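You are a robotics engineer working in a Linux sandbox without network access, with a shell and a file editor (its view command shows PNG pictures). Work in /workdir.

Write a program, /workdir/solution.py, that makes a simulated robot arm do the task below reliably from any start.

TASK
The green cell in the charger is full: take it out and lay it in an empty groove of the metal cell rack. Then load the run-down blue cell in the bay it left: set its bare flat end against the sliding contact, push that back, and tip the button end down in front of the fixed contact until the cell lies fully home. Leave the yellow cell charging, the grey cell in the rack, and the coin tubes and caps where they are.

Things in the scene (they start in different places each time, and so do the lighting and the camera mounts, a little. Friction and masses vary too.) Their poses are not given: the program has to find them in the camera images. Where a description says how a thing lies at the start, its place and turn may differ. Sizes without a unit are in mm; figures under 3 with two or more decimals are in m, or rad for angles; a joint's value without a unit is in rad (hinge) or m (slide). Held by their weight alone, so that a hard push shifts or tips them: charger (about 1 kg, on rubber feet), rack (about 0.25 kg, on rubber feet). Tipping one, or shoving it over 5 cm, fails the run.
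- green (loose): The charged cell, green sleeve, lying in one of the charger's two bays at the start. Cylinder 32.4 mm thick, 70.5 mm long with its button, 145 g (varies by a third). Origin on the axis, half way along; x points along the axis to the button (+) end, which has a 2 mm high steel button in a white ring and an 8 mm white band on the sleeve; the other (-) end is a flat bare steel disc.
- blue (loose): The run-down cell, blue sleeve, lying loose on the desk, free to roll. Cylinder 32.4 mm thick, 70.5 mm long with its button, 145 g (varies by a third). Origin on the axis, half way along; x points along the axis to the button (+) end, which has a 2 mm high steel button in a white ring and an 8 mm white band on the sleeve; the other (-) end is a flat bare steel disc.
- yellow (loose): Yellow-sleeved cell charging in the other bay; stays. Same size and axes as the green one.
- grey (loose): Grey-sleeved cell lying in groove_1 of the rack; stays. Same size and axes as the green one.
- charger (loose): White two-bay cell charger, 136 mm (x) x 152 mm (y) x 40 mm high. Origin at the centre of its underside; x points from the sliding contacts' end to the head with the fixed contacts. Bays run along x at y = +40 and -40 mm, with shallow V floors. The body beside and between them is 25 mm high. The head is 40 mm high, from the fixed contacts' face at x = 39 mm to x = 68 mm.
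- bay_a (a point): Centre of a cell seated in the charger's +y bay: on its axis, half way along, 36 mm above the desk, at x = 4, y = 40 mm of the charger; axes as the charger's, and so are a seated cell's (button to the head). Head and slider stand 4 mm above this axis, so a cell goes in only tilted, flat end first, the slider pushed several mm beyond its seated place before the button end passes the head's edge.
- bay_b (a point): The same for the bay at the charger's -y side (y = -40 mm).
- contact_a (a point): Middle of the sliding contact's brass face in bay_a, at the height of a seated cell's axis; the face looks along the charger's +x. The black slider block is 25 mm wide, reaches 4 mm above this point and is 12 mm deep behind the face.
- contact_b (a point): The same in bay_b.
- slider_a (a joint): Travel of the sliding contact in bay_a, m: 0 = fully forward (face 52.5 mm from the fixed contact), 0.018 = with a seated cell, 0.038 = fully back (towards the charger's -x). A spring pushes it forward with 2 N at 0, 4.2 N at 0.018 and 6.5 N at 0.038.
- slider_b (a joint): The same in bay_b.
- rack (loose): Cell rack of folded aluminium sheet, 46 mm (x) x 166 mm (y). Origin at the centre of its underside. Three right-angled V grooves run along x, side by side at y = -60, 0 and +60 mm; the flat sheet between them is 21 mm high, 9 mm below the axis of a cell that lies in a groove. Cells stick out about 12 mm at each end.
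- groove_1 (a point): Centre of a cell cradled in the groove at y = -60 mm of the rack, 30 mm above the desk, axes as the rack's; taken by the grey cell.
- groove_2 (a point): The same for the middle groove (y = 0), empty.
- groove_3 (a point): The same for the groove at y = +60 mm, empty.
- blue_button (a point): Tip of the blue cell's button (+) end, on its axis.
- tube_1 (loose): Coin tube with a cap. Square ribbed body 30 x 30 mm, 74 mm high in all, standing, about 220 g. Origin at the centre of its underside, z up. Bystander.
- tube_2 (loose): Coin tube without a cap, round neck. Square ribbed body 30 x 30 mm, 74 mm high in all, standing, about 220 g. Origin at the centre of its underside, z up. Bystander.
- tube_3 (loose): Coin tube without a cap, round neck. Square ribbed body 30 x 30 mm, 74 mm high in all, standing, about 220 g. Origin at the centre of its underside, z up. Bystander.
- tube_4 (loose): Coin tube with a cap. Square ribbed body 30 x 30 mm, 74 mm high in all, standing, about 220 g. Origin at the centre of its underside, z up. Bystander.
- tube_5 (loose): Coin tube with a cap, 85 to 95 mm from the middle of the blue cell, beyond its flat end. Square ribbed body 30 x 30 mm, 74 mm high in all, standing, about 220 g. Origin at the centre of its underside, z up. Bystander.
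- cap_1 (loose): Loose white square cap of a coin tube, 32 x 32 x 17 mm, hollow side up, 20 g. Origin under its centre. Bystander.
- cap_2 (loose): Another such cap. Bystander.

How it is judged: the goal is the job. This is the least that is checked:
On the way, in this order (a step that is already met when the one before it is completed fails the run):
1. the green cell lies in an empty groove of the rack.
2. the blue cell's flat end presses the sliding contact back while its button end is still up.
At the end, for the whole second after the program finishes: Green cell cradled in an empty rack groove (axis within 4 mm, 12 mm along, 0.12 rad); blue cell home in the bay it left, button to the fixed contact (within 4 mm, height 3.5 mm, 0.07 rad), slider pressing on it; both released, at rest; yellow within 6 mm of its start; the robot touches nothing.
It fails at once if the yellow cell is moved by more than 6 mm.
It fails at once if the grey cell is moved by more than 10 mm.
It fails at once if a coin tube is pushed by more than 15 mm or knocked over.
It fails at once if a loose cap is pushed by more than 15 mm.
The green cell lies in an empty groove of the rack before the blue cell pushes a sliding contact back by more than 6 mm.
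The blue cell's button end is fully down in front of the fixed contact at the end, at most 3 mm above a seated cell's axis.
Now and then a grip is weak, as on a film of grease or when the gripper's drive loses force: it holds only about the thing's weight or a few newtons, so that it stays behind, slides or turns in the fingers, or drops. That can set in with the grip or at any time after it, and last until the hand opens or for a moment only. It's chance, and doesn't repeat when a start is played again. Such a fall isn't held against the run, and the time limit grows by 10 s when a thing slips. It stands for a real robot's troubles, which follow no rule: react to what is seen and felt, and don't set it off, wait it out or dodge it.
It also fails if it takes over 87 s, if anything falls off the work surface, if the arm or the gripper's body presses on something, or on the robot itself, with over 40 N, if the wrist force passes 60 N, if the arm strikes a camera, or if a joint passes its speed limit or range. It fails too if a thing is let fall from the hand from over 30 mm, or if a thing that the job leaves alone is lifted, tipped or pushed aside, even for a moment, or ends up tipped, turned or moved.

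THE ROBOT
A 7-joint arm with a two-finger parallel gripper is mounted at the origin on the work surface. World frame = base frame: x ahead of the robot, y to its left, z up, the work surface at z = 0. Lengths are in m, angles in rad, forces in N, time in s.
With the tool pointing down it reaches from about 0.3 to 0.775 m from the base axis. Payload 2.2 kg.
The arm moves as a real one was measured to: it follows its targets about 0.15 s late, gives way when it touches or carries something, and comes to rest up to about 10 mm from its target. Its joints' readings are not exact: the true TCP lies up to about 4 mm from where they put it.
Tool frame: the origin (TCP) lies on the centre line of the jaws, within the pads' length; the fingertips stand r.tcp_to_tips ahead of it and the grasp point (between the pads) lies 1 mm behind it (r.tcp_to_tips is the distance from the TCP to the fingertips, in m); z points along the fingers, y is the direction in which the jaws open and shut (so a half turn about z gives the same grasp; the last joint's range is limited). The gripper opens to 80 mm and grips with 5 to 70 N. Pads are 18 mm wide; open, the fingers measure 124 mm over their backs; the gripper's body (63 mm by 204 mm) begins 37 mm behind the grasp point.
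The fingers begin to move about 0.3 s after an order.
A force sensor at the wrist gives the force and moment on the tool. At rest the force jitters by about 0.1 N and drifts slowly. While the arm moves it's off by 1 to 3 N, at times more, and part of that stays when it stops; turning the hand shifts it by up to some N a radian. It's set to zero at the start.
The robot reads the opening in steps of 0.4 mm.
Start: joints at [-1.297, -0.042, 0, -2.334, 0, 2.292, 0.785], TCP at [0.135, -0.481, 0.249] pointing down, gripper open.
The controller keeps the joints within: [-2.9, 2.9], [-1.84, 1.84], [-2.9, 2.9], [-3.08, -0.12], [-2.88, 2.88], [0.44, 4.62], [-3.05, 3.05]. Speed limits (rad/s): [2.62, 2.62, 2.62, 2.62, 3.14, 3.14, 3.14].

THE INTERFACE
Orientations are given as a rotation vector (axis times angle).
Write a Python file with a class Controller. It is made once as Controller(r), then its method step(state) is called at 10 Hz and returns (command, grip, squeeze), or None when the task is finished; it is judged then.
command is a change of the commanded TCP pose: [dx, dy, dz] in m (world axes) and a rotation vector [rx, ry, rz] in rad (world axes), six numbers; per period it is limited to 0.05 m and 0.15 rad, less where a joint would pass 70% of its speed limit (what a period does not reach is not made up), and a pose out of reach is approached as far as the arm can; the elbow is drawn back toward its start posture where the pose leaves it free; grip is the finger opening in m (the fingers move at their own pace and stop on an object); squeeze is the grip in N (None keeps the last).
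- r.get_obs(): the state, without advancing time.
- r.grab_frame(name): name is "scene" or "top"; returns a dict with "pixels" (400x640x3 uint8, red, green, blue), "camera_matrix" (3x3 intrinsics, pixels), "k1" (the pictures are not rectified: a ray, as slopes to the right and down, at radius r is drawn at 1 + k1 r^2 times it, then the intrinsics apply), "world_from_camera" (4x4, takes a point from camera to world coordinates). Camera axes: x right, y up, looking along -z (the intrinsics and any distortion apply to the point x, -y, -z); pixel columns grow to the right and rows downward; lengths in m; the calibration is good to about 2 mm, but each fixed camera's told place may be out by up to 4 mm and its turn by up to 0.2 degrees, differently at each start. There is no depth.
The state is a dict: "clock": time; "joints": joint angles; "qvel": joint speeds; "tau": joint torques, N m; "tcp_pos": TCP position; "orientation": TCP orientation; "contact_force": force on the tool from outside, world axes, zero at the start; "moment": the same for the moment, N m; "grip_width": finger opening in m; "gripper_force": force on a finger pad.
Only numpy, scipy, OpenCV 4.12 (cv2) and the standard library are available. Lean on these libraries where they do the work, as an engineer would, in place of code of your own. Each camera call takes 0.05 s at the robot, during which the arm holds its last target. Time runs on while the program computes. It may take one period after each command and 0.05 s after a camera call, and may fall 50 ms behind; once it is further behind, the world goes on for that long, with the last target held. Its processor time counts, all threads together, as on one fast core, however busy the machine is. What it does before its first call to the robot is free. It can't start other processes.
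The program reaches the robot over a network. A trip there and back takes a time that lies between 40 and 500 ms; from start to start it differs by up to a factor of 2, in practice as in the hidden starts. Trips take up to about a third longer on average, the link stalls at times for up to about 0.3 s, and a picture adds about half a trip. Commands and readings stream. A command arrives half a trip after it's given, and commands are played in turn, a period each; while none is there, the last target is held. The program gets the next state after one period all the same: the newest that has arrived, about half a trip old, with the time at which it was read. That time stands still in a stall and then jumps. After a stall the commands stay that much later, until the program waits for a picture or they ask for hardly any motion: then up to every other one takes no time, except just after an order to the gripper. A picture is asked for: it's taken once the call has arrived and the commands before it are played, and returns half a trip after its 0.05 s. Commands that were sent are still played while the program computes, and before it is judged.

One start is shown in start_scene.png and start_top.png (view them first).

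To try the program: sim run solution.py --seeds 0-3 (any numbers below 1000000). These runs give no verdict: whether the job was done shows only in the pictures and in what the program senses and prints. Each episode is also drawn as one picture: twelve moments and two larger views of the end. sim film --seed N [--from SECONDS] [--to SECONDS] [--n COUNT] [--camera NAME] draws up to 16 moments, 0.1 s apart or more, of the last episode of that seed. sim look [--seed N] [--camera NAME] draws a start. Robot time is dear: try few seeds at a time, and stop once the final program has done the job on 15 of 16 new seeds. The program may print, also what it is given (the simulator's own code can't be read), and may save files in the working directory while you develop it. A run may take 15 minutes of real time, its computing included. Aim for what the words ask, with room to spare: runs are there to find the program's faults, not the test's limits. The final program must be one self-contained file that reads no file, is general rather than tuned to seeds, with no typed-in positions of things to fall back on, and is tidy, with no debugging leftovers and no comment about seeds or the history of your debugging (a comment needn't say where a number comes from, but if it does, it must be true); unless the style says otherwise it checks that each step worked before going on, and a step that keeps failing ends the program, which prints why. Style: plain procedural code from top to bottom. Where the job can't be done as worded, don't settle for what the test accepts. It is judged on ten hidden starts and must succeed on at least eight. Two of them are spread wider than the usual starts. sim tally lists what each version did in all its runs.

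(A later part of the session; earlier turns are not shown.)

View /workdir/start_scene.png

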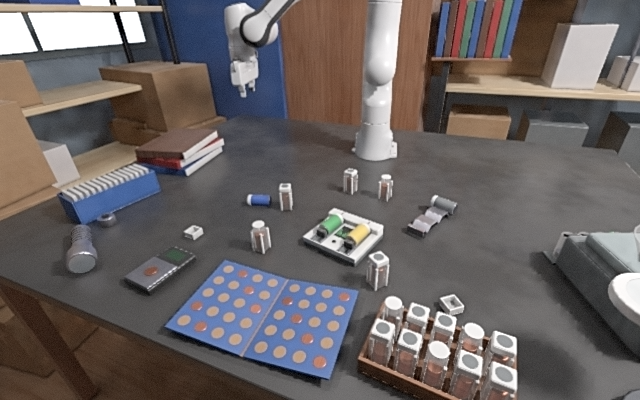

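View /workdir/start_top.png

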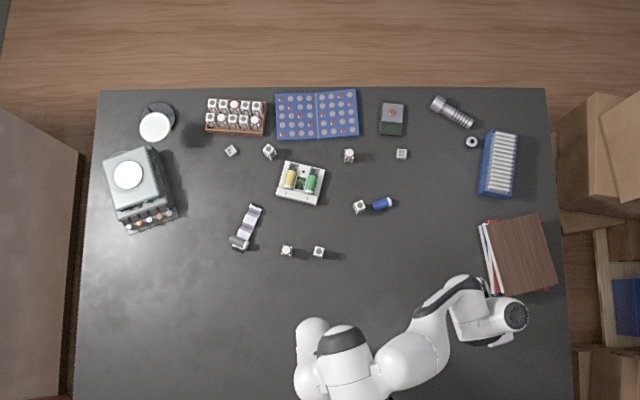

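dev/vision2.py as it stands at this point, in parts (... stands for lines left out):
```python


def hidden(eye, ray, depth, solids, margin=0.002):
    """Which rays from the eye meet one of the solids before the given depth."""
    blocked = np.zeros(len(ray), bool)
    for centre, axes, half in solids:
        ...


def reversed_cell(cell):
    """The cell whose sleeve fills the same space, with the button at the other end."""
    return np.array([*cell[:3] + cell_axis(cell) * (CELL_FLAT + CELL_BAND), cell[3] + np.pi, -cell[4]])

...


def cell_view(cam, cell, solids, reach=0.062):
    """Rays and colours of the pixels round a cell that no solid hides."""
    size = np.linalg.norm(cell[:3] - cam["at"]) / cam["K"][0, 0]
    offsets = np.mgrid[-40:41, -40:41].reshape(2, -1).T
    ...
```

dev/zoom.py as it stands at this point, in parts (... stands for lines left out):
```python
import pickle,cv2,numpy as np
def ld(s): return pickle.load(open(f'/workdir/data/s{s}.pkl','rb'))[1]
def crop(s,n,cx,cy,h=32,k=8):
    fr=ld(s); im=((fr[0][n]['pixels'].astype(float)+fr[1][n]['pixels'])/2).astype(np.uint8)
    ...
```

```bash
cd /workdir; cat > solution.py <<'E'
"""Moves the green cell from the charger to the rack, then loads the blue cell in the bay it left.

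Things are found by fitting their known shapes to the two cameras' pictures. The arm is registered to the
pictures by touching the green cell and the charger's head. Every step is checked by touch or by sight; a
cell that slipped is looked for and gripped anew.

Steps are generators that yield one command per period. Poses are arrays:
  place  (x, y, yaw)            a thing standing on the desk
  cell   (x, y, z, yaw, pitch)  a cell's middle, and the heading and rise of its button end
  hand   (x, y, z, yaw, lean)   the TCP, and the heading and rise of the tool's x axis
  grip   (along, above, angle, flip)  where the TCP lies on a cell, how far the hand leans towards the
                                      button end, and whether it is turned by half a turn
"""
from itertools import product
from types import SimpleNamespace

import cv2
import numpy as np
from scipy import ndimage, optimize, special
from scipy.spatial.transform import Rotation

cv2.setNumThreads(1)
UP = np.array([0.0, 0.0, 1.0])
PERIOD = 0.1
ATTEMPTS = 4

# Cell, along its axis from its middle (+ is the button end).
CELL_R, CELL_WEIGHT = 0.0162, 1.42
CELL_FLAT, CELL_BAND, CELL_SHOULDER = -0.03525, 0.02525, 0.03325
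# Charger and rack, in their own frames.
BAY_X, BAY_Y, BAY_Z = 0.004, 0.040, 0.036
BODY_TOP, HEAD_FACE, HEAD_TOP = 0.025, 0.039, 0.040
SLIDER_FACE, SPRING_PRELOAD, SPRING_RATE = -0.0135, 2.0, 118.0
GROOVE_Y, GROOVE_Z, RACK_TOP = 0.060, 0.030, 0.021
TUBE_TOP, CAP_TOP = 0.074, 0.017

# Gripper.
TIPS, PAD_HALF = 0.008, 0.009
OPEN, NARROW, POKE = 0.054, 0.044, 0.004
SQUEEZE, SOFT_SQUEEZE = 45.0, 5.0
GRIP_ABOVE = 0.0015
TRAVEL_Z = 0.130

# Loading: the cell's tilt, and the x and z of its flat end's middle in the charger's frame.
TILT, ENTRY_X, PUSHED_X, ENTRY_Z = 0.52, -0.008, -0.0415, 0.039

# Arm: modified Denavit-Hartenberg rows (a, d, alpha in quarter turns), and a spring-and-friction model
# of how it gives way, with friction and bias torques fitted to its rest errors in free moves.
LINKS = ((0, 0.333, 0), (0, 0, -1), (0, 0.316, 1), (0.0825, 0, 1), (-0.0825, 0.384, -1), (0, 0, 1), (0.088, 0, 1))
WRIST_TO_FLANGE, FLANGE_TO_TCP, WRIST_REACH = 0.107, 0.1034, 0.685
FLANGE_STIFFNESS = np.diag([750.0, 750.0, 750.0, 15.0, 15.0, 15.0])
JOINT_STIFFNESS = np.diag([40.0, 30.0, 50.0, 25.0, 35.0, 25.0, 10.0])
JOINT_FRICTION = np.array([0.70, 1.35, 0.48, 0.65, 0.65, 0.80, 0.34])
JOINT_BIAS = np.array([-0.62, -0.59, 1.90, 0.64, -0.22, 0.26, -0.15])

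# Plan views cover the arm's reach in front of its base.
PLAN_STEP = 0.003
PLAN_X, PLAN_Y = np.meshgrid(np.arange(0.12, 0.88, PLAN_STEP), np.arange(-0.66, 0.66, PLAN_STEP), indexing="ij")
PLAN_REACH = (np.hypot(PLAN_X, PLAN_Y) > 0.22) & (np.hypot(PLAN_X, PLAN_Y) < 0.80)


class Failure(Exception):
    """The job cannot go on; the message says why."""


class Setback(Exception):
    """One attempt at a step went wrong; the message says how."""


# ---------------------------------------------------------------- geometry

def turn(yaw, pitch=0.0):
    """Frame whose x axis heads along yaw and is raised by pitch."""
    c, s, cp, sp = np.cos(yaw), np.sin(yaw), np.cos(pitch), np.sin(pitch)
    return np.array([[c * cp, -s, -c * sp], [s * cp, c, -s * sp], [sp, 0.0, cp]])


def wrap(angle, period=2 * np.pi):
    return (angle + period / 2) % period - period / 2


def azimuth(point):
    return np.arctan2(point[1], point[0])


def to_world(place, points):
    return np.asarray(points, float) @ turn(place[2]).T + [place[0], place[1], 0.0]


def to_local(place, points):
    return (np.asarray(points, float) - [place[0], place[1], 0.0]) @ turn(place[2])


def shifted(pose, by):
    return pose + np.r_[by, 0.0, 0.0]


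def cell_axis(cell):
    return turn(cell[3], cell[4])[:, 0]


def cell_in(place, x, y, z):
    """A level cell that lies along a place's x axis."""
    return np.r_[to_world(place, [x, y, z]), place[2], 0.0]


def cell_error(cell, goal):
    """How far a cell is from a level goal: along, across, up, in yaw (either way round) and in pitch."""
    return np.r_[(cell[:3] - goal[:3]) @ turn(goal[3]), wrap(cell[3] - goal[3], np.pi), cell[4]]


def reversed_cell(cell):
    """The cell whose sleeve fills the same space, with the button at the other end."""
    return np.r_[cell[:3] + cell_axis(cell) * (CELL_FLAT + CELL_BAND), cell[3] + np.pi, -cell[4]]


def last_joint(hand):
    """Angle of the arm's last joint, nearly, at a hand pose."""
    return np.pi / 4 + azimuth(hand) - hand[3]


def hand_on(cell, grip):
    """Pose of the hand that holds a cell, with its yaw wound into the last joint's range."""
    along, above, angle, flip = grip
    hand = np.r_[cell[:3] + turn(cell[3], cell[4]) @ [along, 0.0, above],
                 cell[3] + flip * np.pi, (1 - 2 * flip) * (cell[4] - angle)]
    hand[3] += last_joint(hand) - wrap(last_joint(hand))
    return hand


def cell_held(hand, grip):
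    along, above, angle, flip = grip
    yaw, pitch = hand[3] - flip * np.pi, (1 - 2 * flip) * hand[4] + angle
    return np.r_[hand[:3] - turn(yaw, pitch) @ [along, 0.0, above], yaw, pitch]


# ---------------------------------------------------------------- solids

def solid(low, high, frame, origin):
    """A box between two corners given in a frame, as (centre, axes, half sizes)."""
    low, high = np.array(low), np.array(high)
    return frame @ (low + high) / 2 + origin, frame, (high - low) / 2


def standing_solid(place, low, high):
    return solid(low, high, turn(place[2]), (place[0], place[1], 0.0))


def hand_solids(hand, opening):
    frame = turn(hand[3], hand[4])
    parts = [((-0.0315, -0.102, 0.038), (0.0315, 0.102, 0.130))]
    for thick, z0, z1 in ((0.012, -TIPS, 0.012), (0.022, 0.012, 0.038)):
        parts.append(((-PAD_HALF, opening / 2, z0), (PAD_HALF, opening / 2 + thick, z1)))
        parts.append(((-PAD_HALF, -opening / 2 - thick, z0), (PAD_HALF, -opening / 2, z1)))
    return [solid(low, high, frame, hand[:3]) for low, high in parts]


def charger_solids(charger):
    return [standing_solid(charger, (-0.068, -0.076, 0.0), (0.068, 0.076, BODY_TOP)),
            standing_solid(charger, (HEAD_FACE, -0.076, 0.0), (0.068, 0.076, HEAD_TOP))]


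def rack_solid(rack):
    return standing_solid(rack, (-0.023, -0.083, 0.0), (0.023, 0.083, RACK_TOP))


def cell_solid(cell):
    return solid((CELL_FLAT, -CELL_R, -CELL_R), (-CELL_FLAT, CELL_R, CELL_R), turn(cell[3], cell[4]), cell[:3])


def post_solids(posts):
    return [standing_solid((x, y, 0.0), (-0.019, -0.019, 0.0), (0.019, 0.019, top)) for x, y, top in posts]


def hidden(eye, ray, depth, solids, margin=0.002):
    """Which rays from the eye meet one of the solids before the given depth."""
    blocked = np.zeros(len(ray), bool)
    for centre, axes, half in solids:
        start, slope = (eye - centre) @ axes, ray @ axes + 1e-12
        a, b = (-half - margin - start) / slope, (half + margin - start) / slope
        enter, leave = np.minimum(a, b).max(1), np.maximum(a, b).min(1)
        blocked |= (enter < leave) & (enter < depth)
    return blocked


def gap(points, solids):
    """Least distance from the points to the solids; negative if one lies inside."""
    least = np.inf
    for centre, axes, half in solids:
        out = abs((points - centre) @ axes) - half
        distance = np.linalg.norm(np.maximum(out, 0), axis=1) + np.minimum(out.max(1), 0)
        least = min(least, distance.min(initial=np.inf))
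    return least


def lid_points(box):
    centre, axes, half = box
    x, y = (np.linspace(-h, h, int(h / 0.004) + 2) for h in half[:2])
    return np.array(list(product(x, y, half[2:]))) @ axes.T + centre


def cell_points(cell):
    """Points on the upper half of a cell."""
    points = [(s, CELL_R * np.cos(a), CELL_R * np.sin(a))
              for s in np.linspace(CELL_FLAT, -CELL_FLAT, 7) for a in np.linspace(0, np.pi, 9)]
    return np.array(points) @ turn(cell[3], cell[4]).T + cell[:3]


def post_points(post):
    """Points on the top of a tube or cap, whichever way it is turned."""
    return np.array([(r * np.cos(a), r * np.sin(a), 0.0) for r in (0.008, 0.021)
                     for a in np.linspace(0, 2 * np.pi, 16, endpoint=False)]) + post


# ---------------------------------------------------------------- cameras

def camera(frame, shift):
    pose = np.asarray(frame["world_from_camera"])
    return {"rgb": frame["pixels"].astype(np.float32), "K": np.asarray(frame["camera_matrix"]),
            "k1": frame["k1"], "R": pose[:3, :3] * [1, -1, -1], "at": pose[:3, 3] + shift}


def project(cam, points):
    local = (points - cam["at"]) @ cam["R"]
    slope = local[..., :2] / local[..., 2:]
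    slope = slope * (1 + cam["k1"] * (slope ** 2).sum(-1, keepdims=True))
    return slope * np.diag(cam["K"])[:2] + cam["K"][:2, 2]


def rays(cam, pixels):
    drawn = (pixels - cam["K"][:2, 2]) / np.diag(cam["K"])[:2]
    slope = drawn
    for _ in range(5):
        slope = drawn / (1 + cam["k1"] * (slope ** 2).sum(-1, keepdims=True))
    ray = np.concatenate([slope, np.ones_like(slope[..., :1])], -1) @ cam["R"].T
    return ray / np.linalg.norm(ray, axis=-1, keepdims=True)


def sample(cam, image, points):
    """Values of an image at a two-dimensional array of world points."""
    pixels = project(cam, points).astype(np.float32)
    return cv2.remap(image, pixels, None, cv2.INTER_LINEAR, borderMode=cv2.BORDER_REPLICATE)


def plan_points(z):
    return np.dstack([PLAN_X, PLAN_Y, np.full_like(PLAN_X, z)])


def plan_view(cam, image, z, leave_out=()):
    """An image as seen from straight above if all in it lay at height z, blank where it shows given solids."""
    points = plan_points(z)
    plan = sample(cam, image, points)
    for box in leave_out:
        near = np.hypot(PLAN_X - box[0][0], PLAN_Y - box[0][1]) < np.linalg.norm(box[2]) + 0.03
        plan[near] *= ~hidden(cam["at"], points[near] - cam["at"], np.inf, [box], 0.005)
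    return plan


def spottiness(plan, inner, outer):
    return cv2.GaussianBlur(plan, (0, 0), inner / PLAN_STEP) - cv2.GaussianBlur(plan, (0, 0), outer / PLAN_STEP)


def standing_out(cam):
    """How much brighter each pixel is than the desk around it."""
    grey = cam["rgb"].mean(2)
    small = cv2.resize(grey, None, fx=0.25, fy=0.25, interpolation=cv2.INTER_AREA).astype(np.uint8)
    return grey - cv2.resize(cv2.medianBlur(small, 21), grey.shape[::-1])


def paleness(cam, full):
    """From 0 on the desk and on coloured things to 1 where a grey or white thing outshines the desk by full."""
    return np.clip(standing_out(cam) / full, 0, 1) * (np.ptp(cam["rgb"], axis=2) < 45)


def sleeve_colour(rgb, colour):
    r, g, b = np.moveaxis(rgb, -1, 0)
    excess = {"green": g - np.maximum(r, b), "yellow": np.minimum(r, g) - b, "blue": b - np.maximum(r, g)}
    return np.maximum(excess[colour], 0)


# ---------------------------------------------------------------- finding the charger, rack, tubes and caps

def box_faces(x0, x1, y0, y1, z0, z1):
    """Sides and top of a box, each listed anticlockwise as seen from outside."""
    ring = [(x0, y0), (x1, y0), (x1, y1), (x0, y1)]
    sides = [[(*a, z0), (*b, z0), (*b, z1), (*a, z1)] for a, b in zip(ring, ring[1:] + ring[:1])]
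    return sides + [[(*a, z1) for a in ring]]


def cell_patches(x, y, z):
    """Sleeve, white end and flat end of a cell that lies along x."""
    angles = np.linspace(0, 2 * np.pi, 12, endpoint=False)
    rings = [[(x + s, y + CELL_R * np.cos(a), z + CELL_R * np.sin(a)) for a in angles]
             for s in (CELL_FLAT, CELL_BAND, CELL_SHOULDER)]
    sleeve, band = ([[a[i - 1], a[i], b[i], b[i - 1]] for i in range(12)] for a, b in zip(rings, rings[1:]))
    return [sleeve, band + [rings[2]], [rings[0][::-1]]]


def charger_model():
    """Patches of even colour, each a list of faces, in the order in which they cover each other."""
    body = box_faces(-0.068, 0.068, -0.076, 0.076, 0.0, BODY_TOP)
    head = box_faces(HEAD_FACE, 0.068, -0.076, 0.076, BODY_TOP, HEAD_TOP)
    display = box_faces(-0.014, 0.033, -0.015, 0.015, BODY_TOP, BODY_TOP)[-1:]
    patches = [[face] for face in body + head + display]
    for y in (-BAY_Y, BAY_Y):
        track = box_faces(-0.063, -0.020, y - 0.017, y + 0.017, BODY_TOP, BODY_TOP)[-1:]
        slider = box_faces(-0.0435, -0.0315, y - 0.0125, y + 0.0125, BODY_TOP, HEAD_TOP)
        patches += [track, *cell_patches(BAY_X, y, BAY_Z), slider]
    return patches


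def rack_model():
    depth = RACK_TOP - (GROOVE_Z - CELL_R * np.sqrt(2))
    profile = [(-0.083, 0.0), (-0.083, RACK_TOP)]
    for y in (-GROOVE_Y, 0.0, GROOVE_Y):
        profile += [(y - depth, RACK_TOP), (y, RACK_TOP - depth), (y + depth, RACK_TOP)]
    profile += [(0.083, RACK_TOP), (0.083, 0.0)]
    faces = [[(-0.023, *a), (0.023, *a), (0.023, *b), (-0.023, *b)] for a, b in zip(profile, profile[1:])]
    faces.sort(key=lambda face: np.mean(face, 0)[2])
    return [[face] for face in faces] + cell_patches(0.0, -GROOVE_Y, GROOVE_Z)


def fit_model(cam, patches, start):
    """The place near start at which a model's patches are most even in colour, and the unevenness left."""
    zoom, unit = 3, np.array([0.001, 0.001, 0.015])
    eye = to_local(start, cam["at"])
    faces = [(label, np.array(face)) for label, patch in enumerate(patches, 1) for face in patch]
    faces = [(label, f) for label, f in faces if np.cross(f[1] - f[0], f[2] - f[1]) @ (eye - f[0]) > 0]
    corners = np.vstack([f for _, f in faces])
    ends = np.cumsum([0] + [len(f) for _, f in faces])
    outline = project(cam, to_world(start, corners))
    low, high = np.maximum(outline.min(0).astype(int) - 6, 0), outline.max(0).astype(int) + 7
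    view = cv2.resize(cam["rgb"][low[1]:high[1], low[0]:high[0]], None, fx=zoom, fy=zoom)

    def paint(place):
        drawn = (project(cam, to_world(place, corners)) - low + 0.5) * zoom - 0.5
        drawn = np.round(drawn * 16).astype(np.int32)
        labels = np.zeros(view.shape[:2], np.uint8)
        for (label, _), a, b in zip(faces, ends, ends[1:]):
            cv2.fillConvexPoly(labels, drawn[a:b], label, cv2.LINE_4, 4)
        return labels

    near = np.flatnonzero(cv2.dilate(paint(start), np.ones((8 * zoom + 1,) * 2, np.uint8)))
    colours = np.sqrt(view.reshape(-1, 3)[near].astype(float)).T.copy()
    colours -= colours.mean(1, keepdims=True)
    total = (colours ** 2).sum()

    def unevenness(step):
        labels = paint(start + step * unit).ravel()[near].astype(np.intp)
        count = np.maximum(np.bincount(labels), 1)
        return 1 - sum((np.bincount(labels, c) ** 2 / count).sum() for c in colours) / total

    best = np.zeros(3)
    for size in (4.0, 1.5):
        simplex = best + size * (np.vstack([np.zeros(3), np.eye(3)]) - 0.25)
        fit = optimize.minimize(unevenness, best, method="Nelder-Mead",
                                options={"initial_simplex": simplex, "xatol": 0.2, "fatol": 1.0, "maxfev": 80})
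        best = fit.x
    return start + best * unit, fit.fun


def sleeve_spots(top, colour, z, count):
    """The most cell-like spots of a sleeve's colour, best first."""
    score = spottiness(plan_view(top, sleeve_colour(top["rgb"], colour), z), 0.011, 0.035) * PLAN_REACH
    peaks = (score == ndimage.maximum_filter(score, 15)) & (score >= 0.5 * score.max())
    return plan_points(z)[peaks][np.argsort(-score[peaks])[:count], :2]


def find_charger(top):
    """The charger's place and the y of the green cell's bay in it."""
    pairs = product(*(sleeve_spots(top, colour, BAY_Z + 0.01, 3) for colour in ("green", "yellow")))
    pairs = [(green, yellow) for green, yellow in pairs if abs(np.linalg.norm(green - yellow) - 2 * BAY_Y) < 0.012]
    if not pairs:
        raise Failure("the green and yellow cells are not seen side by side")
    green, yellow = pairs[0]
    fits = []
    for side in (1, -1):
        start = np.r_[(green + yellow) / 2, azimuth(green - yellow) - side * np.pi / 2]
        fits.append((*fit_model(top, charger_model(), start), side * BAY_Y))
    place, _, bay_y = min(fits, key=lambda fit: fit[1])
    return place, bay_y


def find_rack(top, charger):
    """Searches for pale strips of the rack's size with desk all round; fits the model to them both ways round."""
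    plan = plan_view(top, paleness(top, 30), RACK_TOP, charger_solids(charger))[::2, ::2].copy()
    grid = np.arange(-20, 21) * 2 * PLAN_STEP
    points = np.dstack([*np.meshgrid(grid, grid, indexing="ij"), np.zeros((41, 41))])
    best = (-np.inf,)
    for yaw in np.arange(0, np.pi, np.pi / 30):
        x, y, _ = np.moveaxis(abs(points @ turn(yaw)), 2, 0)
        inside = (x < 0.023) & (y < 0.080)
        around = (x < 0.047) & (y < 0.104) & ((x > 0.027) | (y > 0.086))
        kernel = (inside / inside.sum() - around / around.sum()).astype(np.float32)
        score = cv2.filter2D(plan, -1, kernel) * PLAN_REACH[::2, ::2]
        i, j = np.unravel_index(np.argmax(score), score.shape)
        best = max(best, (score[i, j], PLAN_X[2 * i, 0], PLAN_Y[0, 2 * j], yaw))
    if best[0] < 0.3:
        raise Failure("the rack is not seen")
    fits = [fit_model(top, rack_model(), np.array(best[1:]) + [0, 0, half]) for half in (0, np.pi)]
    return min(fits, key=lambda fit: fit[1])[0]


def find_posts(top, scene, known):
    """Coin tubes and caps as (x, y, height): small pale spots beside the known solids. A spot counts as a
    cap only if the scene camera sees bare desk where a tube's upper part would be."""
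    z = 0.053
    score = spottiness(plan_view(top, paleness(top, 60), z, known), 0.010, 0.040)
    peaks = (score == ndimage.maximum_filter(score, 9)) & (score > 0.35) & PLAN_REACH
    not_desk = cv2.GaussianBlur(np.clip(abs(standing_out(scene)) / 50, 0, 1), (0, 0), 1.5)
    posts = []
    for point in plan_points(z)[peaks]:
        upper_part = np.array([[[point[0], point[1], height] for height in (0.05, 0.06, 0.07)]])
        if sample(scene, not_desk, upper_part).mean() > 0.4:
            posts.append((point[0], point[1], TUBE_TOP))
        else:
            point = point + (point - top["at"]) * (z - 0.012) / (top["at"][2] - z)
            posts.append((point[0], point[1], CAP_TOP))
    return posts


# ---------------------------------------------------------------- finding cells

def cast(eye, ray, cell):
    """For each ray: its distance from a cell's axis, where along the axis it meets the cell's side, and the
    sine of its angle with the axis."""
    axis = cell_axis(cell)
    start = eye - cell[:3]
    across = ray - np.outer(ray @ axis, axis)
    sine = np.maximum(np.linalg.norm(across, axis=1), 0.05)
    closest = -(across @ start) / sine ** 2
    miss = np.linalg.norm(start - axis * (start @ axis) + across * closest[:, None], axis=1)
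    depth = closest - np.sqrt(np.maximum(CELL_R ** 2 - miss ** 2, 0) + 2e-6) / sine
    return miss, start @ axis + depth * (ray @ axis), sine


def cell_view(cam, cell, solids):
    """Rays and colours of the pixels round a cell that no solid hides."""
    size = np.linalg.norm(cell[:3] - cam["at"]) / cam["K"][0, 0]
    offsets = np.mgrid[-40:41, -40:41].reshape(2, -1).T
    pixels = np.round(project(cam, cell[:3])).astype(int) + offsets[np.hypot(*offsets.T) * size < 0.058]
    pixels = pixels[((pixels >= 0) & (pixels < cam["rgb"].shape[1::-1])).all(1)]
    ray = rays(cam, pixels.astype(float))
    along = np.clip(cast(cam["at"], ray, cell)[1], CELL_FLAT, CELL_SHOULDER)
    depth = np.linalg.norm(cell[:3] + np.outer(along, cell_axis(cell)) - cam["at"], axis=1) - 0.012
    seen = ~hidden(cam["at"], ray, depth, solids)
    return {"eye": cam["at"], "ray": ray[seen], "rgb": cam["rgb"][pixels[seen, 1], pixels[seen, 0]], "size": size}


def sleeve_cover(view, cell):
    """Share of each pixel that a cell's sleeve would fill, blurred as colour is in the pictures."""
    miss, along, sine = cast(view["eye"], view["ray"], cell)
    blur = 0.55 * view["size"]
    return (special.expit((CELL_R - miss) / blur) * special.expit((along - CELL_FLAT) * sine / blur)
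            * special.expit((CELL_BAND - along) * sine / blur))


def fit_cell(cams, colour, cell_of, spread, solids, start=None):
    """Fits the numbers that cell_of turns into a cell's pose, each expected within its spread of zero.
    Returns them and how well the model then matches the sleeve's colour, from 0 to 1."""
    numbers = np.zeros(len(spread)) if start is None else np.array(start)
    for _ in range(2):
        views = [cell_view(cam, cell_of(numbers), solids) for cam in cams]
        views = [view for view in views if sleeve_cover(view, cell_of(numbers)).sum() > 25]
        if not views:
            return numbers, 0.0
        seen = [sleeve_colour(view["rgb"], colour) for view in views]
        seen = np.concatenate([np.minimum(s / max(0.85 * np.sort(s)[-20], 20.0), 1) for s in seen])

        def cover(x):
            return np.concatenate([sleeve_cover(view, cell_of(x * spread)) for view in views])

        fit = optimize.least_squares(lambda x: np.r_[cover(x) - seen, 0.3 * x], numbers / spread,
                                     loss="soft_l1", f_scale=0.3, max_nfev=25, xtol=1e-3, ftol=1e-4)
        numbers = fit.x * spread
    model = cover(fit.x)
    return numbers, 2 * (model @ seen) / (model @ model + seen @ seen)


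def button_whiteness(cams, cell, solids):
    """Whiteness of the pixels in which a cell's white band and ring would be seen."""
    axis, white = cell_axis(cell), []
    for cam in cams:
        view = cell_view(cam, cell, solids)
        miss, along, _ = cast(view["eye"], view["ray"], cell)
        start = view["eye"] - cell[:3] - axis * CELL_SHOULDER
        on_end = np.linalg.norm(start - view["ray"] * (start @ axis / (view["ray"] @ axis))[:, None], axis=1)
        band = (miss < 0.8 * CELL_R) & (along > CELL_BAND + 0.001) & (along < CELL_SHOULDER - 0.001)
        ring = (start @ axis > 0) & (on_end > 0.007) & (on_end < 0.8 * CELL_R)
        if (band | ring).sum() >= 5:
            white.append(view["rgb"][band | ring].min(1).mean())
    return np.mean(white) if white else 0.0


def right_way_round(cams, cell, solids):
    return max((cell, reversed_cell(cell)), key=lambda way: button_whiteness(cams, way, solids))


def find_cell(cams, colour, supports, solids):
    """Pose of a loose cell, or None. It lies flat on the desk unless it is over one of the supports."""
    fits = []
    for spot, yaw in product(sleeve_spots(cams[0], colour, 0.028, 2), np.arange(3) * np.pi / 3):
        if gap(np.array([[*spot, 0.01]]), supports) < 0.025:
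            start, free, used = np.r_[spot, BAY_Z, yaw, 0.0], np.eye(5), cams
        else:
            start, free, used = np.r_[spot, CELL_R, yaw, 0.0], np.eye(5)[[0, 1, 3]], cams[:1]
        step, match = fit_cell(used, colour, lambda x: start + x @ free, free @ [0.02, 0.02, 0.02, 1.0, 0.5], solids)
        fits.append((match, start + step @ free))
    match, cell = max(fits, key=lambda fit: fit[0])
    return right_way_round(cams, cell, solids) if match > 0.8 else None


# ---------------------------------------------------------------- moving the arm

def tool_rotation(hand):
    return Rotation.from_matrix(turn(hand[3], hand[4]) * [1, -1, -1])


def jacobians(joints):
    """Jacobians of the TCP and of the flange."""
    frame, point, axes, origins = np.eye(3), np.zeros(3), [], []
    for (a, d, quarter), angle in zip(LINKS, joints):
        point = point + frame[:, 0] * a
        c = 1 - abs(quarter)
        frame = frame @ np.array([[1, 0, 0], [0, c, -quarter], [0, quarter, c]]) @ turn(angle)
        point = point + frame[:, 2] * d
        axes.append(frame[:, 2])
        origins.append(point)
    return [np.hstack([np.cross(axes, point + frame[:, 2] * length - origins), axes]).T
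            for length in (WRIST_TO_FLANGE + FLANGE_TO_TCP, WRIST_TO_FLANGE)]


def new_arm(robot):
    state = robot.get_obs()
    position, rotation = np.array(state["tcp_pos"]), Rotation.from_rotvec(state["orientation"])
    return SimpleNamespace(
        robot=robot, state=state,
        hand=np.r_[position, azimuth(rotation.apply([1, 0, 0])), 0.0],  # where the hand should be
        offset=np.zeros(3),         # the arm's reading of a point less the cameras'
        trim=np.zeros(6),           # correction for what the arm's model leaves
        sliding=np.zeros(7),        # the way each joint last moved, from -1 to 1
        load=np.zeros(3),           # expected force on the tool
        aim=(position, rotation), sent=(position, rotation),
        opening=POKE, squeeze=SOFT_SQUEEZE, holding=None,
        lag=0.5)                    # time from a command until its effect is read


def tcp(arm):
    return arm.state["tcp_pos"] - arm.offset


def force(arm):
    return np.array(arm.state["contact_force"])


def tick(arm, hand=None):
    """One period's command towards a hand pose, led by as much as friction and load will hold the arm back."""
    if hand is not None:
        arm.hand = np.array(hand)
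    position = arm.hand[:3] + arm.offset + arm.trim[:3]
    rotation = Rotation.from_rotvec(arm.trim[3:]) * tool_rotation(arm.hand)
    at_tcp, at_flange = jacobians(arm.state["joints"])
    moved = np.linalg.pinv(at_tcp) @ np.r_[position - arm.aim[0], (rotation * arm.aim[1].inv()).as_rotvec()]
    arm.sliding += (np.sign(moved) - arm.sliding) * (1 - np.exp(-abs(moved) / 0.002))
    arm.aim = position, rotation
    torque = JOINT_FRICTION * arm.sliding + JOINT_BIAS - at_tcp[:3].T @ arm.load
    lead = at_tcp @ np.linalg.solve(at_flange.T @ FLANGE_STIFFNESS @ at_flange + JOINT_STIFFNESS, torque)
    shift = position + lead[:3] - arm.sent[0]
    twist = (Rotation.from_rotvec(lead[3:]) * rotation * arm.sent[1].inv()).as_rotvec()
    shift *= 0.048 / max(np.linalg.norm(shift), 0.048)
    twist *= 0.145 / max(np.linalg.norm(twist), 0.145)
    arm.sent = arm.sent[0] + shift, Rotation.from_rotvec(twist) * arm.sent[1]
    yield np.r_[shift, twist], arm.opening, arm.squeeze
    if arm.holding and arm.state["grip_width"] < 0.026:
        lost, arm.holding, arm.load = arm.holding, None, np.zeros(3)
        raise Setback(f"the {lost} cell slipped out of the fingers")


def wait(arm, seconds, until=lambda: False):
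    for _ in range(round(seconds / PERIOD)):
        if until():
            return
        yield from tick(arm)


def eased(seconds):
    """Shares of a smooth move that are done after each period."""
    count = int(np.ceil(seconds / PERIOD))
    return (1 - np.cos(np.pi * np.arange(1, count + 1) / count)) / 2


def move(arm, goal, speed=0.08):
    """Swings the hand smoothly round the base to a pose, at the given mean speed or less."""
    start, end = (np.r_[np.hypot(*pose[:2]), azimuth(pose), pose[2:]] for pose in (arm.hand, goal))
    change = end - start
    length = np.linalg.norm(change[:3] * [1, (start[0] + end[0]) / 2, 1])
    seconds = max(length / speed, np.sqrt(length / 0.22), np.hypot(*change[3:]) / 0.85,
                  abs(change[3] - change[1]) / 1.15, abs(change[1]) / 0.8, 0.2)
    for share in eased(seconds):
        radius, angle, *rest = start + change * share
        yield from tick(arm, [radius * np.cos(angle), radius * np.sin(angle), *rest])


def rise(arm, z=TRAVEL_Z):
    if arm.hand[2] < z - 0.002:
        yield from move(arm, shifted(arm.hand, UP * (z - arm.hand[2])), 0.12)


def travel(arm, goal, z=TRAVEL_Z):
    """Goes over the things on the desk to a point above a pose."""
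    yield from rise(arm)
    yield from move(arm, shifted(goal, UP * (z - goal[2])), 0.27)


def come_to_rest(arm):
    """Waits until the commands sent have been played and fresh readings show the hand still."""
    yield from wait(arm, arm.lag)
    for _ in range(20):
        before = arm.state
        yield from tick(arm)
        elapsed = arm.state["clock"] - before["clock"]
        moved = np.linalg.norm(arm.state["tcp_pos"] - before["tcp_pos"])
        if elapsed > 0.05 and moved < 0.004 * elapsed and max(abs(arm.state["qvel"][4:])) < 0.03:
            return


def pose_error(arm):
    twist = tool_rotation(arm.hand) * Rotation.from_rotvec(arm.state["orientation"]).inv()
    return np.r_[arm.hand[:3] - tcp(arm), twist.as_rotvec()]


def settle(arm, tolerance=0.003):
    """Lets the hand come to rest in free space and trims away its error."""
    for _ in range(3):
        yield from come_to_rest(arm)
        error = pose_error(arm)
        size = max(np.linalg.norm(error[:3]), 0.1 * np.linalg.norm(error[3:]))
        if size > 0.02:
            continue
        arm.trim += error
        if size < tolerance:
            return
    if size > 0.02:
        raise Failure("the hand does not reach its target")


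def touch(arm, direction, reach, threshold, overrun):
    """Creeps on until something pushes back, slowly enough to stop within the overrun.
    Returns the TCP's position at the contact, or None if there is none within reach."""
    start, free, gone = arm.hand, force(arm), 0.0
    clock, idle = None, 0.0
    while idle < arm.lag + 0.3:
        if arm.state["clock"] != clock:
            idle += PERIOD * (gone == reach)
            gone = min(gone + overrun / arm.lag * PERIOD, reach)
        clock = arm.state["clock"]
        yield from tick(arm, shifted(start, direction * gone))
        if (free - force(arm)) @ direction > threshold:
            return tcp(arm)
    return None


def open_hand(arm, opening):
    arm.holding, arm.opening = None, opening
    yield from wait(arm, 0.2)
    arm.load = np.zeros(3)
    yield from wait(arm, 2.0, lambda: arm.state["grip_width"] > opening - 0.004)


def close_hand(arm, colour):
    """Squeezes the cell between the fingers and checks that they hold it firmly."""
    arm.opening, arm.squeeze = 0.0, SQUEEZE
    yield from wait(arm, arm.lag + 1.0, lambda: arm.state["gripper_force"] > 0.8 * SQUEEZE)
    if abs(arm.state["grip_width"] - 2 * CELL_R) > 0.004:
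        raise Setback(f"the fingers did not close on the {colour} cell")
    arm.holding, arm.load = colour, -CELL_WEIGHT * UP


# ---------------------------------------------------------------- looking

def picture(arm, desk, name):
    return camera(arm.robot.grab_frame(name), desk.camera_shift[name])


def survey(arm):
    """Finds all things on the desk, and shifts both cameras to agree on the charger's place."""
    desk = SimpleNamespace(camera_shift={"top": np.zeros(3), "scene": np.zeros(3)})
    yield from tick(arm)
    before = arm.state["clock"]
    top, scene = picture(arm, desk, "top"), picture(arm, desk, "scene")
    trip = (arm.robot.get_obs()["clock"] - before - 0.1) / 3
    arm.lag = np.clip(trip + 0.35, 0.45, 1.0)

    from_top, desk.bay_y = find_charger(top)
    from_scene = fit_model(scene, charger_model(), fit_model(scene, charger_model(), from_top)[0])[0]
    desk.charger = (from_top + from_scene) / 2
    for name, cam, seen in (("top", top, from_top), ("scene", scene, from_scene)):
        desk.camera_shift[name] = np.r_[(desk.charger - seen)[:2], 0.0]
        cam["at"] += desk.camera_shift[name]
    desk.rack = find_rack(top, desk.charger)
    desk.supports = charger_solids(desk.charger) + [rack_solid(desk.rack)]
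    desk.bay = cell_in(desk.charger, BAY_X, desk.bay_y, BAY_Z)
    desk.cells = {"green": desk.bay, "blue": find_cell([top, scene], "blue", [], []),
                  "yellow": cell_in(desk.charger, BAY_X, -desk.bay_y, BAY_Z),
                  "grey": cell_in(desk.rack, 0.0, -GROOVE_Y, GROOVE_Z)}
    if desk.cells["blue"] is None:
        raise Failure("the blue cell is not seen")
    desk.posts = find_posts(top, scene, desk.supports + [cell_solid(cell) for cell in desk.cells.values()])
    desk.cover = charger_solids(desk.charger) + post_solids(desk.posts)
    return desk


def stand_back(arm, points):
    """Withdraws the hand to the nearest lookout from which the arm does not hide the points from above."""
    def cost(angle):
        shade = np.outer(np.linspace(0.1, 0.44, 8), [np.cos(angle), np.sin(angle)])
        clear = min(np.linalg.norm(shade - point[:2], axis=1).min() for point in points)
        return abs(angle - azimuth(arm.hand)) + 50 * max(0.23 - clear, 0)

    angle = min(np.linspace(-1.3, 1.3, 27), key=cost)
    yaw = arm.hand[3] + angle - azimuth(arm.hand)
    yield from travel(arm, np.array([0.36 * np.cos(angle), 0.36 * np.sin(angle), 0.0, yaw, 0.0]), 0.17)
    yield from wait(arm, 0.2)


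def look_for(arm, desk, colour, sure_at_rest):
    """Finds a cell with the hand out of the way, and notes its pose once it lies still."""
    last, places = None, [desk.cells[colour]]
    for _ in range(12):
        cams = [picture(arm, desk, "top"), picture(arm, desk, "scene")]
        cell = find_cell(cams, colour, desk.supports, desk.cover)
        if cell is None:
            yield from stand_back(arm, places + [arm.hand])
        elif sure_at_rest or (last is not None and np.linalg.norm(cell[:3] - last[:3]) < 0.002):
            desk.cells[colour] = cell
            return cams
        else:
            yield from wait(arm, 0.3)
        last = cell
    raise Failure(f"the {colour} cell is not seen lying still within reach")


def look_in_hand(arm, desk, grip):
    """The grip as the scene camera sees it."""
    hand = np.r_[tcp(arm), arm.hand[3:]]
    scene = picture(arm, desk, "scene")
    sideways = turn(hand[3])[:, 1]
    solids = hand_solids(hand, 2 * CELL_R) + desk.cover

    def cell_of(x):
        return shifted(cell_held(hand, grip + np.r_[x[:3], 0]), sideways * x[3])

    spread = np.array([0.006, 0.002, 0.15, 0.0015])
    fits = [fit_cell([scene], arm.holding, cell_of, spread, solids, [0, 0, angle, 0]) for angle in (0.0, -0.8, 0.8)]
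    change, match = max(fits, key=lambda fit: fit[1] - 0.03 * abs(fit[0][2]))
    return grip + np.r_[change[:3], 0] if match > 0.7 else grip


# ---------------------------------------------------------------- choosing a grip

def reachable(hand):
    wrist = hand[:3] + turn(hand[3], hand[4])[:, 2] * (WRIST_TO_FLANGE + FLANGE_TO_TCP) - UP * LINKS[0][1]
    return np.hypot(np.hypot(*wrist[:2]) - LINKS[6][0], wrist[2]) < WRIST_REACH and abs(last_joint(hand)) < 2.75


def choose_grip(arm, desk, colour, plans, best_angle):
    """Picks the grip, finger opening and plan (a list of poses for the cell, with a cost) that keep the hand
    clearest of other things, near the cell's middle and near the best angle, with little turning."""
    cell = desk.cells[colour]
    bystanders = np.vstack([post_points(post) for post in desk.posts]
                           + [cell_points(other) for name, other in desk.cells.items() if name != colour])
    supports = np.vstack([lid_points(box) for box in desk.supports])

    def crowding(pose, grip, opening):
        hand = hand_on(pose, grip)
        solids = hand_solids(hand, opening)
        room, rest = (gap(points[np.linalg.norm(points - hand[:3], axis=1) < near], solids)
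                      for points, near in ((bystanders, 0.16), (supports, 0.08)))
        if room < -0.003 or abs(hand[4]) > 0.8:
            return np.inf
        return (max(0.012 - room, 0) / 0.004) ** 2 + (max(0.002 - rest, 0) / 0.002) ** 2

    choices = []
    for along, angle in product(np.arange(-2, 3) * 0.005, np.radians(np.arange(-30, 41, 5))):
        choices.append(((along / 0.004) ** 2 + ((angle - best_angle) / 0.17) ** 2, along, angle))
    best = (np.inf,)
    for base_cost, along, angle in sorted(choices):
        if base_cost > best[0]:
            break
        grip = np.array([along, GRIP_ABOVE, angle, 0])
        pick_cost, opening = min((crowding(cell, grip, OPEN), OPEN), (crowding(cell, grip, NARROW) + 2, NARROW))
        for poses, plan_cost in plans:
            cost = base_cost + pick_cost + plan_cost + max(crowding(pose, grip, NARROW) for pose in poses)
            for flip in (0, 1):
                grip = np.array([along, GRIP_ABOVE, angle, flip])
                hands = [hand_on(pose, grip) for pose in [cell] + poses]
                turning = abs(np.diff([last_joint(hand) for hand in [arm.hand] + hands])).sum()
                if cost + 0.1 * turning < best[0] and all(map(reachable, hands)):
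                    best = (cost + 0.1 * turning, grip, opening, poses)
    if best[0] == np.inf:
        raise Failure(f"the {colour} cell cannot be gripped within reach and clear of other things")
    return best[1:]


# ---------------------------------------------------------------- handling a cell

def feel_bay(arm, desk, hand):
    """Registers the arm to the cameras on the seated green cell: feels its top, the head's face and its side.
    Leaves the fingers lightly closed on it at the given pose."""
    forward, sideways, _ = turn(desk.charger[2]).T

    def upright(x, z):
        return np.r_[to_world(desk.charger, [x, desk.bay_y, z]), hand[3], 0.0]

    on_top = BAY_Z + CELL_R + TIPS
    yield from travel(arm, upright(0.012, 0.0), 0.105)
    yield from move(arm, upright(0.012, on_top + 0.007))
    yield from settle(arm, 0.004)
    felt = yield from touch(arm, -UP, 0.016, 2.0, 0.007)
    if felt is None:
        raise Failure("the green cell is not felt where it was seen")
    arm.offset += UP * (felt[2] - on_top)

    arm.opening, arm.squeeze = OPEN, 20.0
    yield from move(arm, upright(0.012, on_top + 0.004))
    yield from open_hand(arm, OPEN)
    yield from move(arm, upright(0.017, BAY_Z + 0.004))
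    yield from come_to_rest(arm)
    felt = yield from touch(arm, forward, 0.028, 1.2, 0.0045)
    if felt is None:
        raise Failure("the charger's head is not felt where it was seen")
    arm.offset += forward * (to_local(desk.charger, felt)[0] - (HEAD_FACE - PAD_HALF))

    yield from move(arm, hand)
    yield from settle(arm)
    free, pushes, first_touch = force(arm), [], None
    arm.squeeze = SOFT_SQUEEZE
    for _ in range(40):
        arm.opening = max(arm.opening - 0.0016, 0.026)
        width = arm.state["grip_width"]
        yield from tick(arm)
        if first_touch is None and arm.state["gripper_force"] > 0.1:
            first_touch = min(arm.state["grip_width"] + 0.0008, width), tcp(arm)
        if first_touch is not None:
            pushes.append((force(arm) - free) @ sideways)
            if arm.state["grip_width"] < 2 * CELL_R + 0.0005 and len(pushes) > 1:
                break
    if first_touch is None:
        raise Failure("the green cell is not felt between the fingers")
    off_centre = np.sign(sum(pushes)) * max(first_touch[0] / 2 - CELL_R, 0)
    arm.offset += sideways * ((first_touch[1] - desk.bay[:3]) @ sideways + off_centre)


def reach_for(arm, hand, opening):
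    """Brings the open fingers down round a cell."""
    arm.opening = opening
    yield from travel(arm, hand)
    yield from move(arm, shifted(hand, UP * max(0.030, 0.058 - hand[2])), 0.12)
    yield from settle(arm)
    free = force(arm)
    yield from move(arm, hand, 0.05)
    yield from come_to_rest(arm)
    if (force(arm) - free)[2] > 4.0 and tcp(arm)[2] > hand[2] + 0.004:
        raise Setback("the fingers came down on something")
    arm.trim += pose_error(arm)


def lay_down(arm, goal, grip):
    """Lowers the held cell until it is felt to rest, and lets go."""
    hand = hand_on(goal, grip)
    hand[4] = np.clip(hand[4], -0.5, 0.5)
    cell = cell_held(hand, grip)
    droop = -CELL_FLAT * abs(np.sin(cell[4] - goal[4]))
    hand = shifted(hand, goal[:3] - cell[:3] + UP * droop)
    yield from move(arm, shifted(hand, UP * 0.009))
    yield from come_to_rest(arm)
    felt = yield from touch(arm, -UP, 0.026, 1.5, 0.007)
    if felt is not None:
        yield from tick(arm, shifted(arm.hand, UP * (felt[2] - arm.hand[2])))
    yield from open_hand(arm, NARROW)


def withdraw(arm, points):
    """Leaves a cell that is no longer to be held, and stands back to see the points."""
    yield from open_hand(arm, max(arm.opening, NARROW))
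    yield from stand_back(arm, points)


# ---------------------------------------------------------------- the green cell

def grooves(desk):
    """The empty grooves; the one further from the grey cell comes first."""
    return [cell_in(desk.rack, 0.0, y, GROOVE_Z) for y in (GROOVE_Y, 0.0)]


def cradled(desk):
    limits = [0.008, 0.006, 0.008, 0.14, 0.16]
    return any((abs(cell_error(desk.cells["green"], groove)) < limits).all() for groove in grooves(desk))


def rack_green(arm, desk):
    for attempt in range(ATTEMPTS):
        plans = [([groove + [0, 0, 0, half, 0]], cost)
                 for groove, cost in zip(grooves(desk), (0.0, 2.0)) for half in (0, np.pi)]
        grip, opening, (goal,) = choose_grip(arm, desk, "green", plans, 0.0)
        hand = hand_on(desk.cells["green"], grip)
        try:
            if attempt == 0:
                yield from feel_bay(arm, desk, hand)
            else:
                yield from reach_for(arm, hand, opening)
            yield from close_hand(arm, "green")
            yield from move(arm, shifted(arm.hand, UP * (TRAVEL_Z - arm.hand[2])), 0.07)
            yield from travel(arm, hand_on(goal, grip))
            yield from move(arm, shifted(arm.hand, -UP * 0.035))
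            yield from settle(arm, 0.004)
            seen = look_in_hand(arm, desk, grip)
            if (abs(seen - grip)[:3] > [0.005, 0.005, 0.25]).any():
                print("The green cell has shifted in the fingers.")
                grip = seen
            yield from lay_down(arm, goal, grip)
            yield from stand_back(arm, [goal, desk.cells["blue"]])
            cams = yield from look_for(arm, desk, "green", True)
            if cradled(desk):
                return attempt == 0
            raise Setback("the green cell does not lie in a groove")
        except Setback as setback:
            print(f"Attempt {attempt + 1}: {setback}.")
        yield from withdraw(arm, [arm.hand, desk.cells["green"], goal])
        cams = yield from look_for(arm, desk, "green", False)
        desk.rack = fit_model(cams[0], rack_model(), desk.rack)[0]
        if cradled(desk):
            return False
    raise Failure("the green cell could not be laid in the rack")


# ---------------------------------------------------------------- the blue cell

def loading(desk, x, z, pitch):
    """A cell over the bay with the middle of its flat end at x and z of the charger."""
    flat_end = to_world(desk.charger, [x, desk.bay_y, z])
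    return np.r_[flat_end - turn(desk.charger[2], pitch)[:, 0] * CELL_FLAT, desk.charger[2], pitch]


def work_spring(arm, desk, grip, start, end, seconds):
    """Moves the held cell between two (x, z, pitch) of its flat end, bracing against the sliding contact.
    Returns False, having stopped, if something else resists."""
    free = force(arm) - arm.load
    for share in eased(seconds):
        x, z, pitch = np.add(start, np.subtract(end, start) * share)
        cell = loading(desk, x, z, pitch)
        pushed = max(SLIDER_FACE - x, 0.0)
        spring = SPRING_PRELOAD * min(pushed / 0.002, 1.0) + SPRING_RATE * pushed
        arm.load = cell_axis(cell) * spring / np.cos(pitch) - CELL_WEIGHT * UP
        yield from tick(arm, hand_on(cell, grip))
        resistance = (force(arm) - free) @ turn(desk.charger[2])
        if resistance[0] > 8.5 or resistance[2] > 8.0:
            return False
    return True


def insert(arm, desk, grip):
    """Sets the flat end against the sliding contact, pushes it back, tips the button end down and lets go."""
    entry, pushed = (ENTRY_X, ENTRY_Z, TILT), (PUSHED_X, ENTRY_Z, TILT)
    level, home = (PUSHED_X + 0.003, BAY_Z + 0.003, 0.0), (BAY_X + CELL_FLAT - 0.001, BAY_Z, 0.0)
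    slip = [0.007, 0.005, 0.22]

    yield from travel(arm, hand_on(loading(desk, *entry), grip))
    yield from move(arm, hand_on(loading(desk, ENTRY_X, ENTRY_Z + 0.04, TILT), grip))
    yield from settle(arm)
    seen = look_in_hand(arm, desk, grip)
    if (abs(seen - grip)[:3] > slip).any():
        yield from lay_down(arm, loading(desk, ENTRY_X, 0.035, 0.42), seen)
        raise Setback("the blue cell shifted in the fingers on the way")
    grip = np.r_[seen[0], grip[1:]]

    yield from move(arm, hand_on(loading(desk, *entry), grip), 0.05)
    yield from come_to_rest(arm)
    free = force(arm)
    went = yield from work_spring(arm, desk, grip, entry, pushed, 1.5)
    yield from settle(arm)
    seen = look_in_hand(arm, desk, grip)
    spring = (force(arm) - free) @ turn(desk.charger[2])[:, 0]
    if not went or spring < 2.5 or (abs(seen - grip)[:3] > [0.005, 0.005, 0.22]).any():
        yield from work_spring(arm, desk, seen, pushed, entry, 1.0)
        yield from lay_down(arm, loading(desk, ENTRY_X, 0.035, 0.42), seen)
        raise Setback("the blue cell did not push the sliding contact back as it should")

    went = yield from work_spring(arm, desk, grip, pushed, level, 1.4)
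    yield from come_to_rest(arm)
    yield from work_spring(arm, desk, grip, level, home, 0.6)
    yield from touch(arm, -UP, 0.006, 3.0, 0.006)
    yield from open_hand(arm, NARROW)


def press_down(arm, desk, cell):
    """Presses the higher end of a cell in the bay down with the closed fingertips."""
    flip = abs(wrap(arm.hand[3] - desk.bay[3])) > np.pi / 2
    hands = [hand_on(desk.bay, [0.014 * np.sign(cell[4]), CELL_R + TIPS, 0.0, f]) for f in (flip, not flip)]
    hand = hands[0] if reachable(hands[0]) else hands[1]
    arm.opening, arm.squeeze = POKE, SOFT_SQUEEZE
    above = max(cell[2] - BAY_Z, 0) + 0.025 * abs(cell[4]) + 0.005
    yield from travel(arm, hand)
    yield from move(arm, shifted(hand, UP * above))
    yield from settle(arm)
    yield from touch(arm, -UP, above + 0.012, 7.0, 0.007)
    yield from wait(arm, 0.2)


def load_blue(arm, desk, undisturbed):
    plan = [loading(desk, ENTRY_X, ENTRY_Z, TILT), loading(desk, PUSHED_X, ENTRY_Z, TILT),
            loading(desk, PUSHED_X, BAY_Z, 0.0), desk.bay]
    if not undisturbed:
        yield from stand_back(arm, [desk.cells["blue"]])
    yield from look_for(arm, desk, "blue", undisturbed)
    for attempt in range(ATTEMPTS + 1):
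        cell = desk.cells["blue"]
        error = abs(cell_error(cell, desk.bay))
        in_bay = (error < [0.004, 0.006, 0.008, 0.15, 0.25]).all() and cell_axis(cell) @ cell_axis(desk.bay) > 0
        if in_bay and (error < [0.003, 0.003, 0.0025, 0.06, 0.06]).all():
            return
        if attempt == ATTEMPTS:
            raise Failure("the blue cell could not be seated in the bay")
        try:
            if in_bay:
                yield from press_down(arm, desk, cell)
            else:
                grip, opening, _ = choose_grip(arm, desk, "blue", [(plan, 0.0)], 0.15)
                yield from reach_for(arm, hand_on(cell, grip), opening)
                yield from close_hand(arm, "blue")
                yield from insert(arm, desk, grip)
            yield from stand_back(arm, [desk.bay])
            yield from look_for(arm, desk, "blue", True)
        except Setback as setback:
            print(f"Attempt {attempt + 1}: {setback}.")
            yield from withdraw(arm, [arm.hand, cell])
            yield from look_for(arm, desk, "blue", False)


def job(arm):
    desk = yield from survey(arm)
    undisturbed = yield from rack_green(arm, desk)
    print("The green cell lies in the rack.")
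    yield from load_blue(arm, desk, undisturbed)
    print("The blue cell is home.")


class Controller:
    def __init__(self, r):
        self.arm = new_arm(r)
        self.steps = job(self.arm)

    def step(self, state):
        self.arm.state = state
        try:
            return next(self.steps, None)
        except Failure as failure:
            print(f"Stopped: {failure}.")
            return None
E
cat > dev/tail.py <<'E'


# ======== development instrumentation
import pickle, inspect, time
np.set_printoptions(precision=1, suppress=True, linewidth=170)
U5=np.array([1e3,1e3,1e3,57.3,57.3]); LOG=[]; PICS=[]; G={}
def _t(): return '%5.1f'%G['arm'].state['clock']
def _wrap(name, fmt):
    f=globals()[name]
    if inspect.isgeneratorfunction(f):
        def w(*a,**k):
            r=yield from f(*a,**k); print(_t(),name,fmt(r,a)); return r
    else:
        def w(*a,**k):
            r=f(*a,**k); print(_t(),name,fmt(r,a)); return r
    globals()[name]=w
def _s(r,a): G['desk']=r; return 'lag %.2f chg'%a[0].lag, r.charger*[1e3,1e3,57.3],'rack',r.rack*[1e3,1e3,57.3],'blue',r.cells['blue']*U5,'tubes',sum(p[2]>.05 for p in r.posts),len(r.posts)
_wrap('survey',_s)
_wrap('choose_grip',lambda r,a:(r[0]*[1e3,1e3,57.3,1],r[1]))
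_wrap('feel_bay',lambda r,a:('offset',a[0].offset@turn(a[1].charger[2])*1e3))
_wrap('look_in_hand',lambda r,a:(r-a[2])[:3]*[1e3,1e3,57.3])
def _lf(r,a):
    d=a[1];c=d.cells[a[2]]
    e=[cell_error(c,g) for g in (grooves(d) if a[2]=='green' else [d.bay])]; e=min(e,key=lambda e:abs(e[1]))
    y=d.cells['yellow']; x,m=fit_cell(r,'yellow',lambda x:y+x,np.array([.02,.02,.02,1,.5]),d.cover) if a[2]=='blue' and abs(e[:2]).max()<.02 else (np.zeros(5),0)
    return a[2],e*U5,'yellow',cell_error(y+x,y)*U5
_wrap('look_for',_lf)
_wrap('press_down',lambda r,a:'')
_pic=picture
def picture(arm,desk,name):
    c=_pic(arm,desk,name); PICS.append((arm.state['clock'],name,dict(c,rgb=c['rgb'].astype(np.uint8)),np.r_[tcp(arm),arm.hand[3:]])); return c
_C=Controller
class Controller(_C):
    def step(s,st):
        G['arm']=s.arm
        r=super().step(st); a=s.arm
        names=[];g=s.steps
        while g is not None and hasattr(g,'gi_code'):
            if g.gi_code.co_name not in('w','tick','job'): names.append(g.gi_code.co_name)
            g=g.gi_yieldfrom
        LOG.append(dict(st,hand=a.hand.copy(),err=pose_error(a),tcp=tcp(a),trim=a.trim.copy(),load=a.load.copy(),op=a.opening,tag='/'.join(names[1:])))
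        if r is None or len(LOG)==800:
            d=G.get('desk'); tag='%d_%d'%(d.charger[0]*1e4,d.charger[1]*1e4) if d else 'x'
            print('LOG',tag); pickle.dump((LOG,PICS,d),open('/workdir/data/log_%s.pkl'%tag,'wb'))
        return r
E
cat > dev/go.sh <<'E'
#!/bin/bash
cd /workdir; cat solution.py dev/tail.py $2 > dev/inst.py; sim run dev/inst.py --seeds $1 > dev/last.log
python3 - <<'P'
import re,os
t=open('/workdir/dev/last.log').read()
for blk in re.split(r'(?m)^(?=seed \d+:)',t):
    m=re.match(r'seed (\d+):',blk); g=re.findall(r'LOG (\S+)',blk)
    if m and g: os.replace(f'/workdir/data/log_{g[-1]}.pkl',f'/workdir/data/L{m.group(1)}.pkl')
print(re.sub(r"array\(|np\.float64|\)|'|\(",'',re.sub(r'(?m)^\s*LOG.*\n','',t)).replace(',',''))
P
E
chmod +x dev/go.sh
cat > dev/show.py <<'E'
import sys,pickle; sys.path.insert(0,'/workdir')
from solution import *
np.set_printoptions(precision=1,suppress=True,linewidth=190,floatmode='fixed',sign=' ')
LOG,PICS,d=pickle.load(open(f'/workdir/data/L{sys.argv[1]}.pkl','rb')); a,b=map(float,sys.argv[2:4]); k=int(sys.argv[4]) if len(sys.argv)>4 else 2
R=turn(d.charger[2])
for i,l in enumerate(LOG):
    if a<=l['clock']<=b and i%k==0:
        print('%.1f'%l['clock'],l['tag'][-26:].ljust(26),(to_local(d.charger,l['hand'][:3])-[0,d.bay_y,0])*1e3,'e',-l['err'][:3]@R*1e3,-l['err'][3:]@R*57.3,'F',l['contact_force']@R,'%.1f %.1f'%(l['grip_width']*1e3,l['gripper_force']))
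E
cat > dev/off.py <<'E'
import sys,pickle,time; sys.path.insert(0,'/workdir')
import solution; from solution import *
np.set_printoptions(precision=1,suppress=True,linewidth=190)
import glob
for s in range(16):
    o,fr=pickle.load(open(f'/workdir/data/s{s}.pkl','rb'))
    R=SimpleNamespace(get_obs=lambda:o,grab_frame=lambda n:fr[0][n]); arm=new_arm(R); t=time.process_time()
    g=survey(arm)
    try:
        while 1: next(g)
    except StopIteration as e: d=e.value
    t1=time.process_time()
    plans=[([g+[0,0,0,h,0]],c) for g,c in zip(grooves(d),(0,2.)) for h in(0,np.pi)]
    g1=choose_grip(arm,d,'green',plans,0.); d.cells['green']=g1[2][0]
    cams=[camera(fr[0][n],d.camera_shift[n]) for n in('top','scene')]
    b=d.cells['blue']=find_cell(cams,'blue',d.supports,d.cover); w=[button_whiteness(cams,c,d.cover) for c in(b,reversed_cell(b))]
    plan=[loading(d,ENTRY_X,ENTRY_Z,TILT),loading(d,PUSHED_X,ENTRY_Z,TILT),loading(d,PUSHED_X,BAY_Z,0.),d.bay]
    g2=choose_grip(arm,d,'blue',[(plan,0.)],.15)
    P=np.vstack([post_points(p) for p in d.posts]); cl=lambda cs,g:np.array([gap(P,hand_solids(hand_on(c,g),OPEN)) for c in cs])*1e3
    print(s,sum(p[2]>.05 for p in d.posts),len(d.posts),g1[0]*[1e3,1e3,57.3,1],g1[1],'%.0f'%(to_local(d.rack,g1[2][0][:3])[1]*1e3),cl([d.bay]+g1[2],g1[0]),g2[0]*[1e3,1e3,57.3,1],g2[1],cl([b]+plan,g2[0]),np.round(w),'%.2f %.2f'%(t1-t,time.process_time()-t1))
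E
OMP_NUM_THREADS=1 python3 dev/off.py
```

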